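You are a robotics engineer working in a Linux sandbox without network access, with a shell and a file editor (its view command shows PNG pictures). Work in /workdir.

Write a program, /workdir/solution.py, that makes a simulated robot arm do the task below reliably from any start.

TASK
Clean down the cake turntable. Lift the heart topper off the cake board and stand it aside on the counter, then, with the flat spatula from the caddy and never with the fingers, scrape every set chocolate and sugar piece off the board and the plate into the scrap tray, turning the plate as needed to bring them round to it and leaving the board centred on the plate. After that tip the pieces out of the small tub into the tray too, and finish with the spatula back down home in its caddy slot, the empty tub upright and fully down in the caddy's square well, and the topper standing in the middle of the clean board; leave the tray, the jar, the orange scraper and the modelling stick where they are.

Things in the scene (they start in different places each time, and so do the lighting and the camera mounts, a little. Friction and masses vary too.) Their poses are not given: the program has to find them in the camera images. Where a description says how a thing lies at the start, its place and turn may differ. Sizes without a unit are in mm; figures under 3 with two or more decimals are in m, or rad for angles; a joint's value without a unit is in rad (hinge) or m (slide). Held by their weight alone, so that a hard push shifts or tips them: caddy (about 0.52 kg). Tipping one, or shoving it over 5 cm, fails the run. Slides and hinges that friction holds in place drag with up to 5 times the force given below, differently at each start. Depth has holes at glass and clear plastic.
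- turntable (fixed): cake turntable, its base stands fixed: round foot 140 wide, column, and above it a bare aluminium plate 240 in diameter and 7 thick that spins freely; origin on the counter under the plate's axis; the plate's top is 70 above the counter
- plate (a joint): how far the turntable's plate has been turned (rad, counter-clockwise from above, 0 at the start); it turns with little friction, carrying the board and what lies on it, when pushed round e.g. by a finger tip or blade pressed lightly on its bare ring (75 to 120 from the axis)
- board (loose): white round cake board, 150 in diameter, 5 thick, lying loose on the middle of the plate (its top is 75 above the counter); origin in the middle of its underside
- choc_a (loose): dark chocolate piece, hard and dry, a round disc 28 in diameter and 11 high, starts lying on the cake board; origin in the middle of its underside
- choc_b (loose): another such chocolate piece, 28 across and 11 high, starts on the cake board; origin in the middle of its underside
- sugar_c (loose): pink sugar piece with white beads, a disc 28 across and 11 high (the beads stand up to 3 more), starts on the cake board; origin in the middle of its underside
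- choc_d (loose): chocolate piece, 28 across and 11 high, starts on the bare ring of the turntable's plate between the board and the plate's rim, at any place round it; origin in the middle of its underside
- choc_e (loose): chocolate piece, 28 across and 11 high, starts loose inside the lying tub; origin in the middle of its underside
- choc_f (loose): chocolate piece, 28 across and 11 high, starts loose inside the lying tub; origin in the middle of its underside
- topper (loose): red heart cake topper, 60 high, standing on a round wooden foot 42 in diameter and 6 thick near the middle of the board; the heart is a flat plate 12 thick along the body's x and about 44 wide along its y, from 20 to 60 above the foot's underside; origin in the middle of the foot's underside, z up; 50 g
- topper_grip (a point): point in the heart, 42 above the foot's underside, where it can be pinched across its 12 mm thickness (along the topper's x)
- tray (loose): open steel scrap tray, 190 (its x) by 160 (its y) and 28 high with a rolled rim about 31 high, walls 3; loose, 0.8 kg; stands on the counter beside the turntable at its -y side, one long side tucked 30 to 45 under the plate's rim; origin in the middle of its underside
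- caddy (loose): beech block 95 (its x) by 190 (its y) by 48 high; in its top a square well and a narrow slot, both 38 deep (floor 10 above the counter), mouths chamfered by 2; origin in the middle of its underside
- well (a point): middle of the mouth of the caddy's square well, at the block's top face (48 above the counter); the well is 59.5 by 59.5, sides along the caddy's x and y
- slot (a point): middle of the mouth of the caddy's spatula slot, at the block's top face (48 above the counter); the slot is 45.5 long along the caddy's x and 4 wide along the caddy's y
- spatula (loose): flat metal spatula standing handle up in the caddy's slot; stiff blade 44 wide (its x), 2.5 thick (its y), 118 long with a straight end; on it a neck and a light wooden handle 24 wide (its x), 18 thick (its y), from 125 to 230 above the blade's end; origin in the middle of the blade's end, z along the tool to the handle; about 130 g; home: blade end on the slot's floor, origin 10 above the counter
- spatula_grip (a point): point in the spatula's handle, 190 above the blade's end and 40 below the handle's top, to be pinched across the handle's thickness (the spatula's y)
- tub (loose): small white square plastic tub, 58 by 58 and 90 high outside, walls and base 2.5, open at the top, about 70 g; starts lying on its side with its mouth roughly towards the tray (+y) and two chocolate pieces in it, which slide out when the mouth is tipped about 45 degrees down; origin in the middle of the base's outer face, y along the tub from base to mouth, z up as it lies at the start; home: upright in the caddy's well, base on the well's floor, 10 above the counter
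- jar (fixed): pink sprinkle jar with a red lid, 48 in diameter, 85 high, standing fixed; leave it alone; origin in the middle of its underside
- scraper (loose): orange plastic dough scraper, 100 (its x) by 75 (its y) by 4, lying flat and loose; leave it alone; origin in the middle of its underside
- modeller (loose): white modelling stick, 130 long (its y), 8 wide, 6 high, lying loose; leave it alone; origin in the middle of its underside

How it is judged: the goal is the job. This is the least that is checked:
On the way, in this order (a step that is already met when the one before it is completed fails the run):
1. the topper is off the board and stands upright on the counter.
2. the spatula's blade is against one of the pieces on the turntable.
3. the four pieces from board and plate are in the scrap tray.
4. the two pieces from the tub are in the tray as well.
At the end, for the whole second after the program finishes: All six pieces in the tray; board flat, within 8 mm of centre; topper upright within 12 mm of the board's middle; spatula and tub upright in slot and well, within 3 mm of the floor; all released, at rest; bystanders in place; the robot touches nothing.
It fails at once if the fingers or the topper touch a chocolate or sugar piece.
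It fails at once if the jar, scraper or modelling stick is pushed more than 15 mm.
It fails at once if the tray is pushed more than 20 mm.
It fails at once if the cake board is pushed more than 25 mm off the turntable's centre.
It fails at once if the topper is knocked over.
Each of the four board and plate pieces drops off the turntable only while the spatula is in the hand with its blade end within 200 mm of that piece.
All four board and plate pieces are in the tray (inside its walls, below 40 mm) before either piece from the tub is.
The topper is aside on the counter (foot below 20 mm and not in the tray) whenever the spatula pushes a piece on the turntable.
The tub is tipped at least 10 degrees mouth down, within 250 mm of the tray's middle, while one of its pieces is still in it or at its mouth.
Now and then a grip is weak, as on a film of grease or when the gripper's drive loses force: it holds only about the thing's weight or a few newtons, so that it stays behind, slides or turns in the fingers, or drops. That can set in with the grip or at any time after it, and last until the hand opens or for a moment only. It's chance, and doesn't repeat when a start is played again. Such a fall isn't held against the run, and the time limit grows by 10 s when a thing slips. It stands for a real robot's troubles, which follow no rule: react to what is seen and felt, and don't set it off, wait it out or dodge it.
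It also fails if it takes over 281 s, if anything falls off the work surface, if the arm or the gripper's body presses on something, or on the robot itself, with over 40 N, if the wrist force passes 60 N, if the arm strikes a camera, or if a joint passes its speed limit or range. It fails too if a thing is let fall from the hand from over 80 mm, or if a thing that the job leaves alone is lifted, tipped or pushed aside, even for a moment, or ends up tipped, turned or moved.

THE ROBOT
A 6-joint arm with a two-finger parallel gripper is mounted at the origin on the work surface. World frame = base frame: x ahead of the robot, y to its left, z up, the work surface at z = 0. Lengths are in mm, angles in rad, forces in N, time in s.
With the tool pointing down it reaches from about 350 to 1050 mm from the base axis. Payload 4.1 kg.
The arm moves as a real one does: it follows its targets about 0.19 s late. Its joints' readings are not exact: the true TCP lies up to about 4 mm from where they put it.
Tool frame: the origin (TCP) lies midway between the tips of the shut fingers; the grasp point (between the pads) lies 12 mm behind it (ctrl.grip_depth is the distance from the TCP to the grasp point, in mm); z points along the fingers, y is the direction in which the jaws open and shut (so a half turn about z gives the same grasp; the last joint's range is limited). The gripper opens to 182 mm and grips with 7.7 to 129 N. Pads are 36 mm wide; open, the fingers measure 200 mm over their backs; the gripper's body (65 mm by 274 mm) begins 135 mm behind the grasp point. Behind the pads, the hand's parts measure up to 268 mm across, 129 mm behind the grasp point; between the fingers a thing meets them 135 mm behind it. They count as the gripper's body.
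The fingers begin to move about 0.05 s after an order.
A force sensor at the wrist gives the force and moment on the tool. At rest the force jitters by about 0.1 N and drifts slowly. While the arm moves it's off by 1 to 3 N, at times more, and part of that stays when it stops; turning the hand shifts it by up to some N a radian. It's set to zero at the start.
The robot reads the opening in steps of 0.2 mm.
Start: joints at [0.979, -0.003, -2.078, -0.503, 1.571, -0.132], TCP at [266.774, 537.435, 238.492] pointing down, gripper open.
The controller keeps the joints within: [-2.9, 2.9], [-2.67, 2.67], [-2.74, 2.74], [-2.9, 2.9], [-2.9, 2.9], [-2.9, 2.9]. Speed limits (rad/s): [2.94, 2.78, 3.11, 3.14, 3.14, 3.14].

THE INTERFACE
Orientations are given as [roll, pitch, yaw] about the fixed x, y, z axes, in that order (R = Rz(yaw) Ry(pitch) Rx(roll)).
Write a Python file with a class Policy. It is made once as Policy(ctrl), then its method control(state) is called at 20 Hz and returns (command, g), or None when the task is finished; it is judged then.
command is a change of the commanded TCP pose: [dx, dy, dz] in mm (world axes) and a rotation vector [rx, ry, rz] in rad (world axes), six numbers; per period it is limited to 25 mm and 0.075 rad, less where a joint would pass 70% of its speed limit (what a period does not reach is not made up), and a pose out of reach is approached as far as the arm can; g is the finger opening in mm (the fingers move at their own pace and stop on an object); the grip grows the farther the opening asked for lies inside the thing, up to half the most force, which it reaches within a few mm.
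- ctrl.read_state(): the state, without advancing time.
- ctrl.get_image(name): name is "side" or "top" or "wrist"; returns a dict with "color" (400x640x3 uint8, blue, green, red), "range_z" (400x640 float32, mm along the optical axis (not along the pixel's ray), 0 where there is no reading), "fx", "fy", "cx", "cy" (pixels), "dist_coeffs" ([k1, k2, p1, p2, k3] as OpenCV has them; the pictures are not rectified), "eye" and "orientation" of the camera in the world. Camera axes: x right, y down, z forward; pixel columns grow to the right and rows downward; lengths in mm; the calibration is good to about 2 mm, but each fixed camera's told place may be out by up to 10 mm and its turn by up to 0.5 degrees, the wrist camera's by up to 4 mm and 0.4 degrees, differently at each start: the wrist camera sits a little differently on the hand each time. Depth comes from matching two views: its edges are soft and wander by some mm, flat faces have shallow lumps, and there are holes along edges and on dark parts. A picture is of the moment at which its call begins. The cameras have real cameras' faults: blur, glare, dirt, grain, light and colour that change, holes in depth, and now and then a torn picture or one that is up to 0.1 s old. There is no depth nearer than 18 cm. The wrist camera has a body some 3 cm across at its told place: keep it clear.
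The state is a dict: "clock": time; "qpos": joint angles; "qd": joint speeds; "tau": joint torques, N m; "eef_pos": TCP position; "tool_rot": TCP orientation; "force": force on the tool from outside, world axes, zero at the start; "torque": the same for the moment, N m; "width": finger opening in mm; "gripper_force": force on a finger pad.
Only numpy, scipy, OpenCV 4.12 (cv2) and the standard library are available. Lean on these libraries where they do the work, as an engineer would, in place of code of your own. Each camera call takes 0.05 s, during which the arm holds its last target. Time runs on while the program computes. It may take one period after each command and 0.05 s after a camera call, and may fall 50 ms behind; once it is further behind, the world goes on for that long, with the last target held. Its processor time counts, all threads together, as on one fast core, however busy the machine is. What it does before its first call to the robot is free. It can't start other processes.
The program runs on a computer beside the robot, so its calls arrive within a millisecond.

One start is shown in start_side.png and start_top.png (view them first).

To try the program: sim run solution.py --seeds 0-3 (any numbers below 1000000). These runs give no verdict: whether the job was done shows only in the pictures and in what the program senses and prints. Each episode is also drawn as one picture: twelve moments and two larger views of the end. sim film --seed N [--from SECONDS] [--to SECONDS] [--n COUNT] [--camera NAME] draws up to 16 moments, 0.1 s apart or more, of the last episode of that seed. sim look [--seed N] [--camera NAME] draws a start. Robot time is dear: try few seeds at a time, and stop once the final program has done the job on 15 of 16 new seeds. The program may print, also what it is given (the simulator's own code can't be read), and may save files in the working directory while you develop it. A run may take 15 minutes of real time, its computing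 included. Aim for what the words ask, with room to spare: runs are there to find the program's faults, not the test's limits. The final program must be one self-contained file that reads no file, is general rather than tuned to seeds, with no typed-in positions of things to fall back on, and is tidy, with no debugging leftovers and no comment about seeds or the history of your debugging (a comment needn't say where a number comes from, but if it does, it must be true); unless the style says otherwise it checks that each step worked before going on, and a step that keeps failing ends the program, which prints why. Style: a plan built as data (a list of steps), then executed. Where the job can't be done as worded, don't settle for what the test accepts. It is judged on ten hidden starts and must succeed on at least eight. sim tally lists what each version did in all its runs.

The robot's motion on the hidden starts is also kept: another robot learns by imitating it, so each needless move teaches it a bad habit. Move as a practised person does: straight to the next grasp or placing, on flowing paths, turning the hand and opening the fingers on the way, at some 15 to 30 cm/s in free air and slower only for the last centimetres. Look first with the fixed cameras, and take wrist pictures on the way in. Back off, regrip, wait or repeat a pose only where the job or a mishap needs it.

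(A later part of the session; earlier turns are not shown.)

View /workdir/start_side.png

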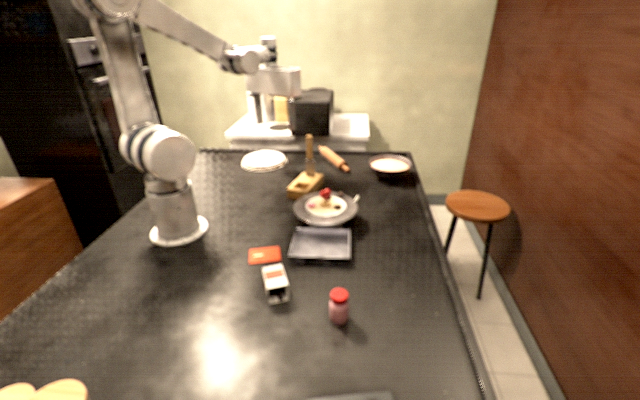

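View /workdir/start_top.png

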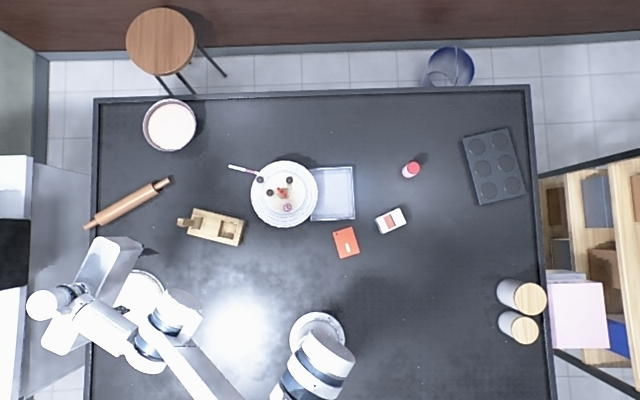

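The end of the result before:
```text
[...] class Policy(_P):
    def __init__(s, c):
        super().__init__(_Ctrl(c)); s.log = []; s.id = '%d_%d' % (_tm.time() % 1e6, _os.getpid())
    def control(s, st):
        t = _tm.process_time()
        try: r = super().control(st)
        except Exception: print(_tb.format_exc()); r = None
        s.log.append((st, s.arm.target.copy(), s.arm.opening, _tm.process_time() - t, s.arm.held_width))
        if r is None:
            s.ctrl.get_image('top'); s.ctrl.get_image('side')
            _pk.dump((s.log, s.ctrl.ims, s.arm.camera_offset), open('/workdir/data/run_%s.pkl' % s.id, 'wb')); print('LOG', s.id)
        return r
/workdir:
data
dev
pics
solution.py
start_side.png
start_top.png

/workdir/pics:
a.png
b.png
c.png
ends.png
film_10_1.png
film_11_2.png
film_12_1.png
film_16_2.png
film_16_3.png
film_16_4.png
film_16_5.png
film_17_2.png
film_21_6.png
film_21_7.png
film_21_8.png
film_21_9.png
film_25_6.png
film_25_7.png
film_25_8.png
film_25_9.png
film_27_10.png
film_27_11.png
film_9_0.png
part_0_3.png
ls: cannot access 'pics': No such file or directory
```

View /workdir/pics/film_27_10.png

View /workdir/pics/film_27_11.png

```bash
cd /workdir; sim tally | tail -40; cat dev/im.py dev/ends.py dev/pk.py dev/lg.py dev/sd.py
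```

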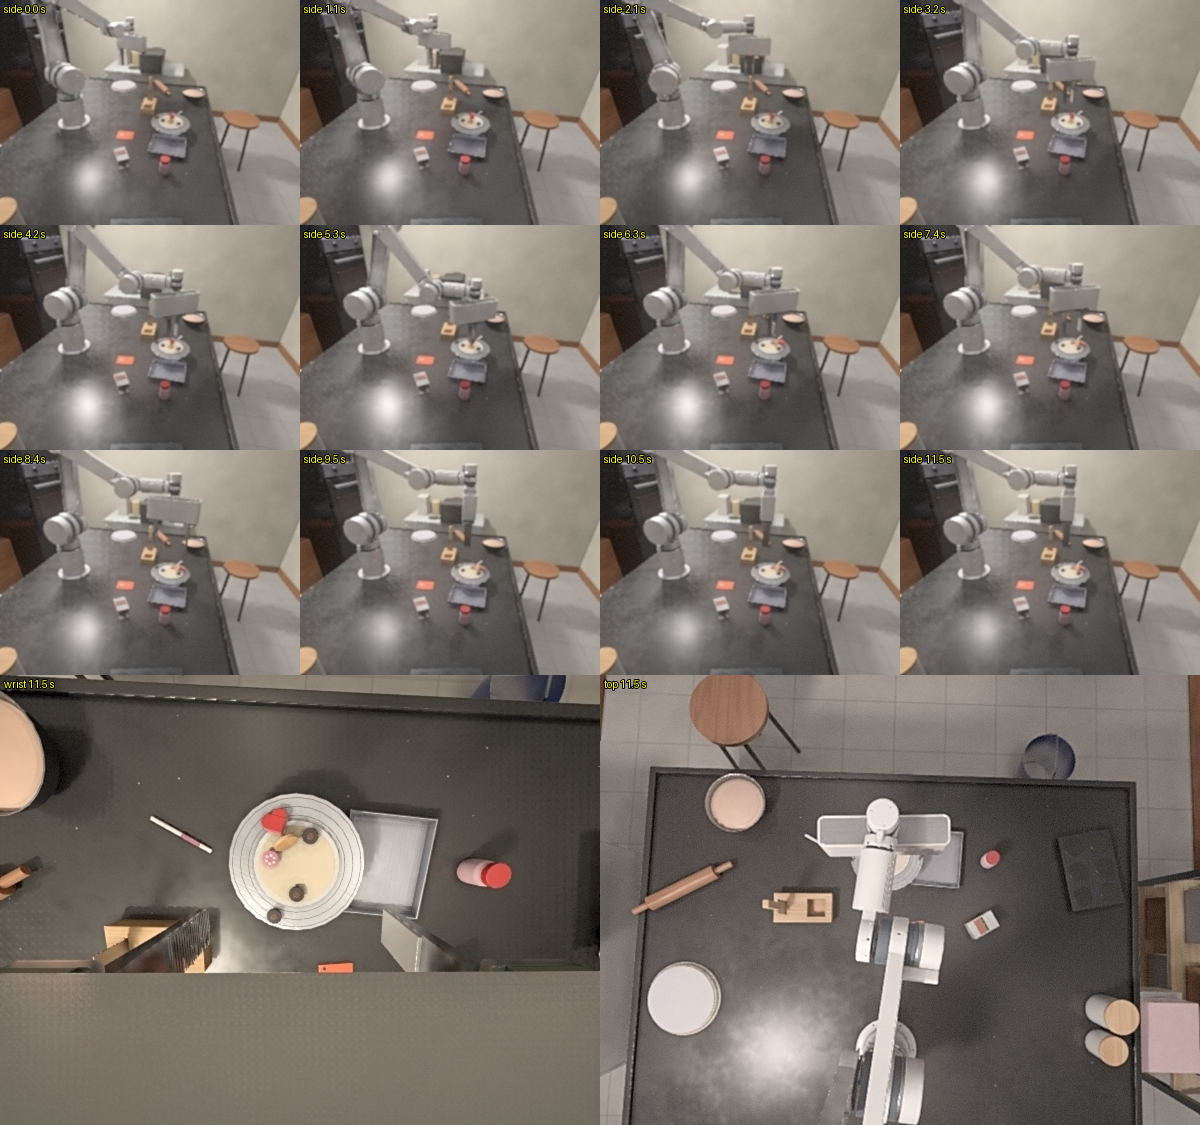

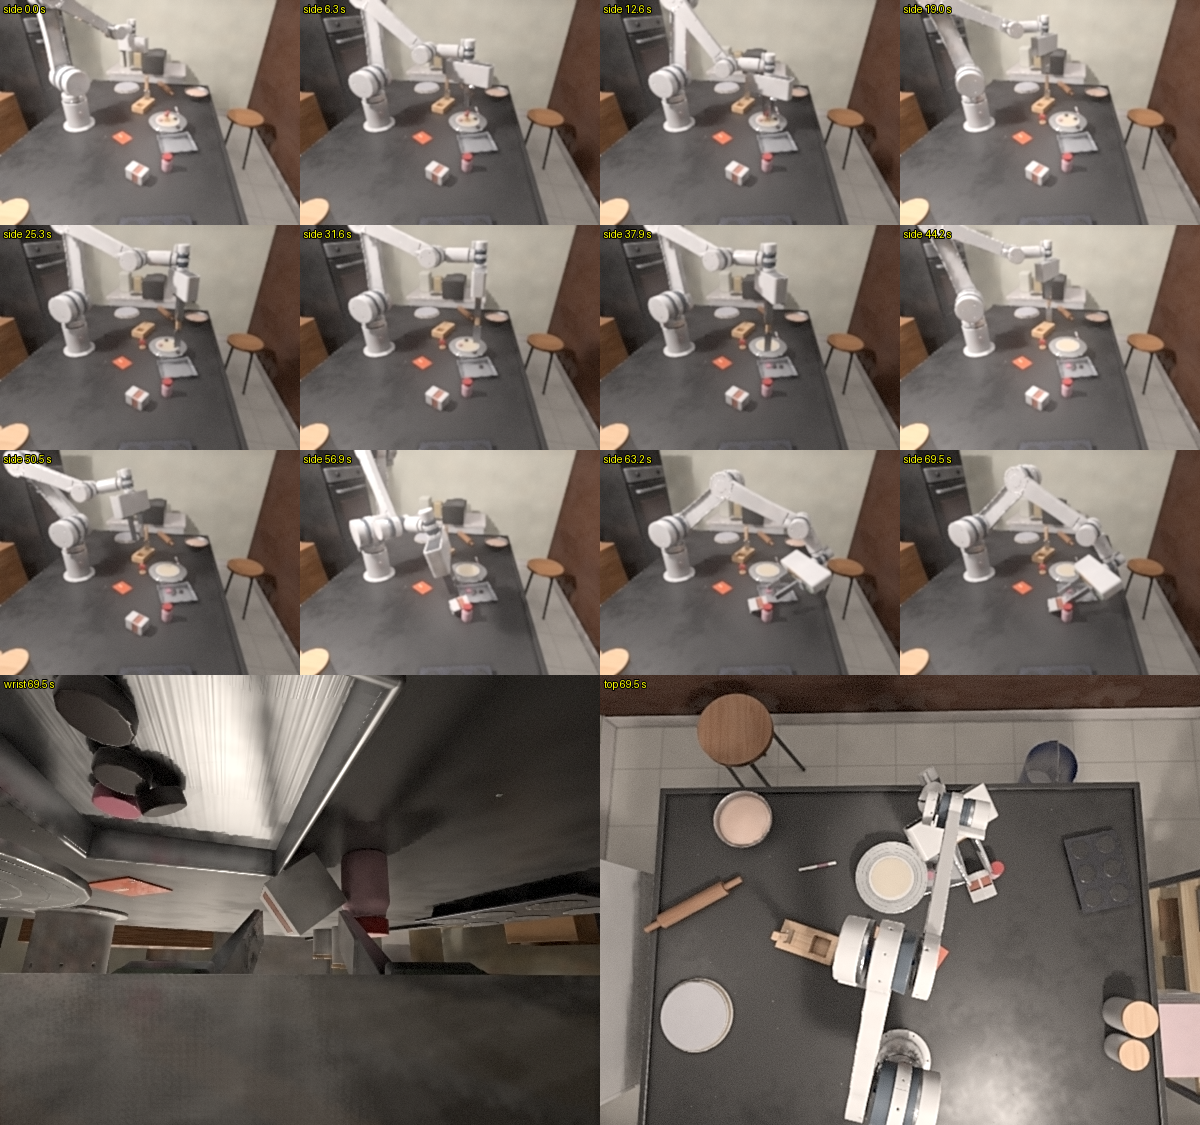

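```text
version 1, dev/cap.py: 1 runs, on seeds 0; peak wrist force 0 N, highest fall 0 mm, largest shift of a thing to be left alone 0 mm
version 2, dev/cap.py: 7 runs, on seeds 1-7; peak wrist force 0 N, highest fall 0 mm, largest shift of a thing to be left alone 0 mm
version 3, dev/probe.py: 1 runs, on seeds 0; peak wrist force 2 N, highest fall 0 mm, largest shift of a thing to be left alone 0 mm
version 4, dev/devsol.py: 1 runs, on seeds 1; peak wrist force 30 N, highest fall 0 mm, largest shift of a thing to be left alone 0 mm
version 5, dev/probe2.py: 1 runs, on seeds 2; peak wrist force 2 N, highest fall 0 mm, largest shift of a thing to be left alone 0 mm
version 6, dev/devsol.py: 1 runs, on seeds 1; peak wrist force 27 N, highest fall 44 mm, largest shift of a thing to be left alone 0 mm
version 7, dev/devsol.py: 4 runs, on seeds 2-5; peak wrist force 51 N, highest fall 45 mm, largest shift of a thing to be left alone 0 mm
version 8, dev/probe3.py: 1 runs, on seeds 2; peak wrist force 11 N, highest fall 0 mm, largest shift of a thing to be left alone 0 mm
version 9, dev/devsol.py: 4 runs, on seeds 6-9; peak wrist force 40 N, highest fall 38 mm, largest shift of a thing to be left alone 0 mm
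version 10, dev/devsol.py: 4 runs, on seeds 6-9; peak wrist force 48 N, highest fall 53 mm, largest shift of a thing to be left alone 0 mm
version 11, dev/i1.py: 2 runs, on seeds 10-11; peak wrist force 48 N, highest fall 69 mm, largest shift of a thing to be left alone 1 mm
The program as it stands hasn't run.
import sys,pickle,glob,os,numpy as np,cv2
from v import cloud,zimg
f=sorted(glob.glob('../data/run_*%s*'%(sys.argv[1] if sys.argv[1]!='-' else '')),key=os.path.getmtime)[-1]
log,ims,off=pickle.load(open(f,'rb'));a,b=map(float,sys.argv[2:4]);T=[]
last=None
for n,st,im in ims:
    if n=='wrist' and a<=st['clock']<=b and st['clock']!=last:
        last=st['clock'];c=np.hstack([im['color'][20:265,130:490],zimg(cloud(im))[20:265,130:490]]);cv2.putText(c,'%.1f'%st['clock'],(5,20),0,.6,(0,255,255),2);T.append(c)
while len(T)%2:T.append(T[0]*0)
cv2.imwrite('../pics/a.png',np.vstack([np.hstack(T[i:i+2]) for i in range(0,len(T),2)]))
import sys,cv2,numpy as np,glob,os
out=[]
for s in sys.argv[1:]:
    f=sorted(glob.glob('/workdir/pics/film_*_%s.png'%s),key=os.path.getmtime)[-1];im=cv2.imread(f)
    a=im[700:990,120:540];b=cv2.resize(im[800:990,730:1060],(504,290),interpolation=cv2.INTER_CUBIC)
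    c=np.hstack([a,b]);cv2.putText(c,s,(5,25),0,.8,(0,255,255),2);out.append(c)
if len(out)%2:out.append(out[0]*0)
cv2.imwrite('/workdir/pics/ends.png',np.vstack([np.hstack(out[i:i+2]) for i in range(0,len(out),2)]))
import sys,pickle,glob,numpy as np
for f in sys.argv[1:]:
    log,ims,off=pickle.load(open(glob.glob('../data/run_*'+f+'*')[0],'rb'));F=np.array([l[0]['force'] for l in log]);t=np.array([l[0]['clock'] for l in log])
    from scipy.ndimage import median_filter,maximum_filter1d
    d=np.abs(F[:,2]-np.median(F[:,2]));k=(d==maximum_filter1d(d,21))&(d>12)
    print(f,[(round(a,1),round(b)) for a,b in zip(t[k].tolist(),d[k].tolist())][:14], 'cpu',[(round(l[0]['clock'],1),round(l[3],2)) for l in log if l[3]>.12])
    G=[(l[0]['clock'],l[0]['gripper_force']) for l in log if l[4] and l[0]['gripper_force']<45]
    if G:print('   weak',round(G[0][0],2),round(G[-1][0],2),round(min(g[1] for g in G),1))
import sys,pickle,glob,os,numpy as np
np.set_printoptions(suppress=True,precision=2,linewidth=190,floatmode='fixed')
f=sorted(glob.glob('../data/run_*%s*'%(sys.argv[1] if sys.argv[1]!='-' else '')),key=os.path.getmtime)[-1]
log,ims,off=pickle.load(open(f,'rb'));a,b=map(float,sys.argv[2:4]);n=int(sys.argv[4]) if len(sys.argv)>4 else 1
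print(off,[(round(l[0]['clock'],1),round(l[3],2)) for l in log if l[3]>.06])
for st,t,g,cpu,h in [l for l in log if a<=l[0]['clock']<=b][::n]:print('%.2f'%st['clock'],t[:4],st['eef_pos']-t[:3],st['force'],st['torque'],'%.1f %.1f'%(st['width'],st['gripper_force']))
import sys,pickle,glob,os,numpy as np,cv2
T=[]
for f in sys.argv[1:]:
    log,ims,off=pickle.load(open(glob.glob('../data/run_*'+f+'*')[0],'rb'))
    T.append(cv2.resize(ims[-1][2]['color'][170:320,260:420],None,fx=4,fy=4,interpolation=cv2.INTER_CUBIC))
cv2.imwrite('../pics/a.png',np.hstack(T))
```

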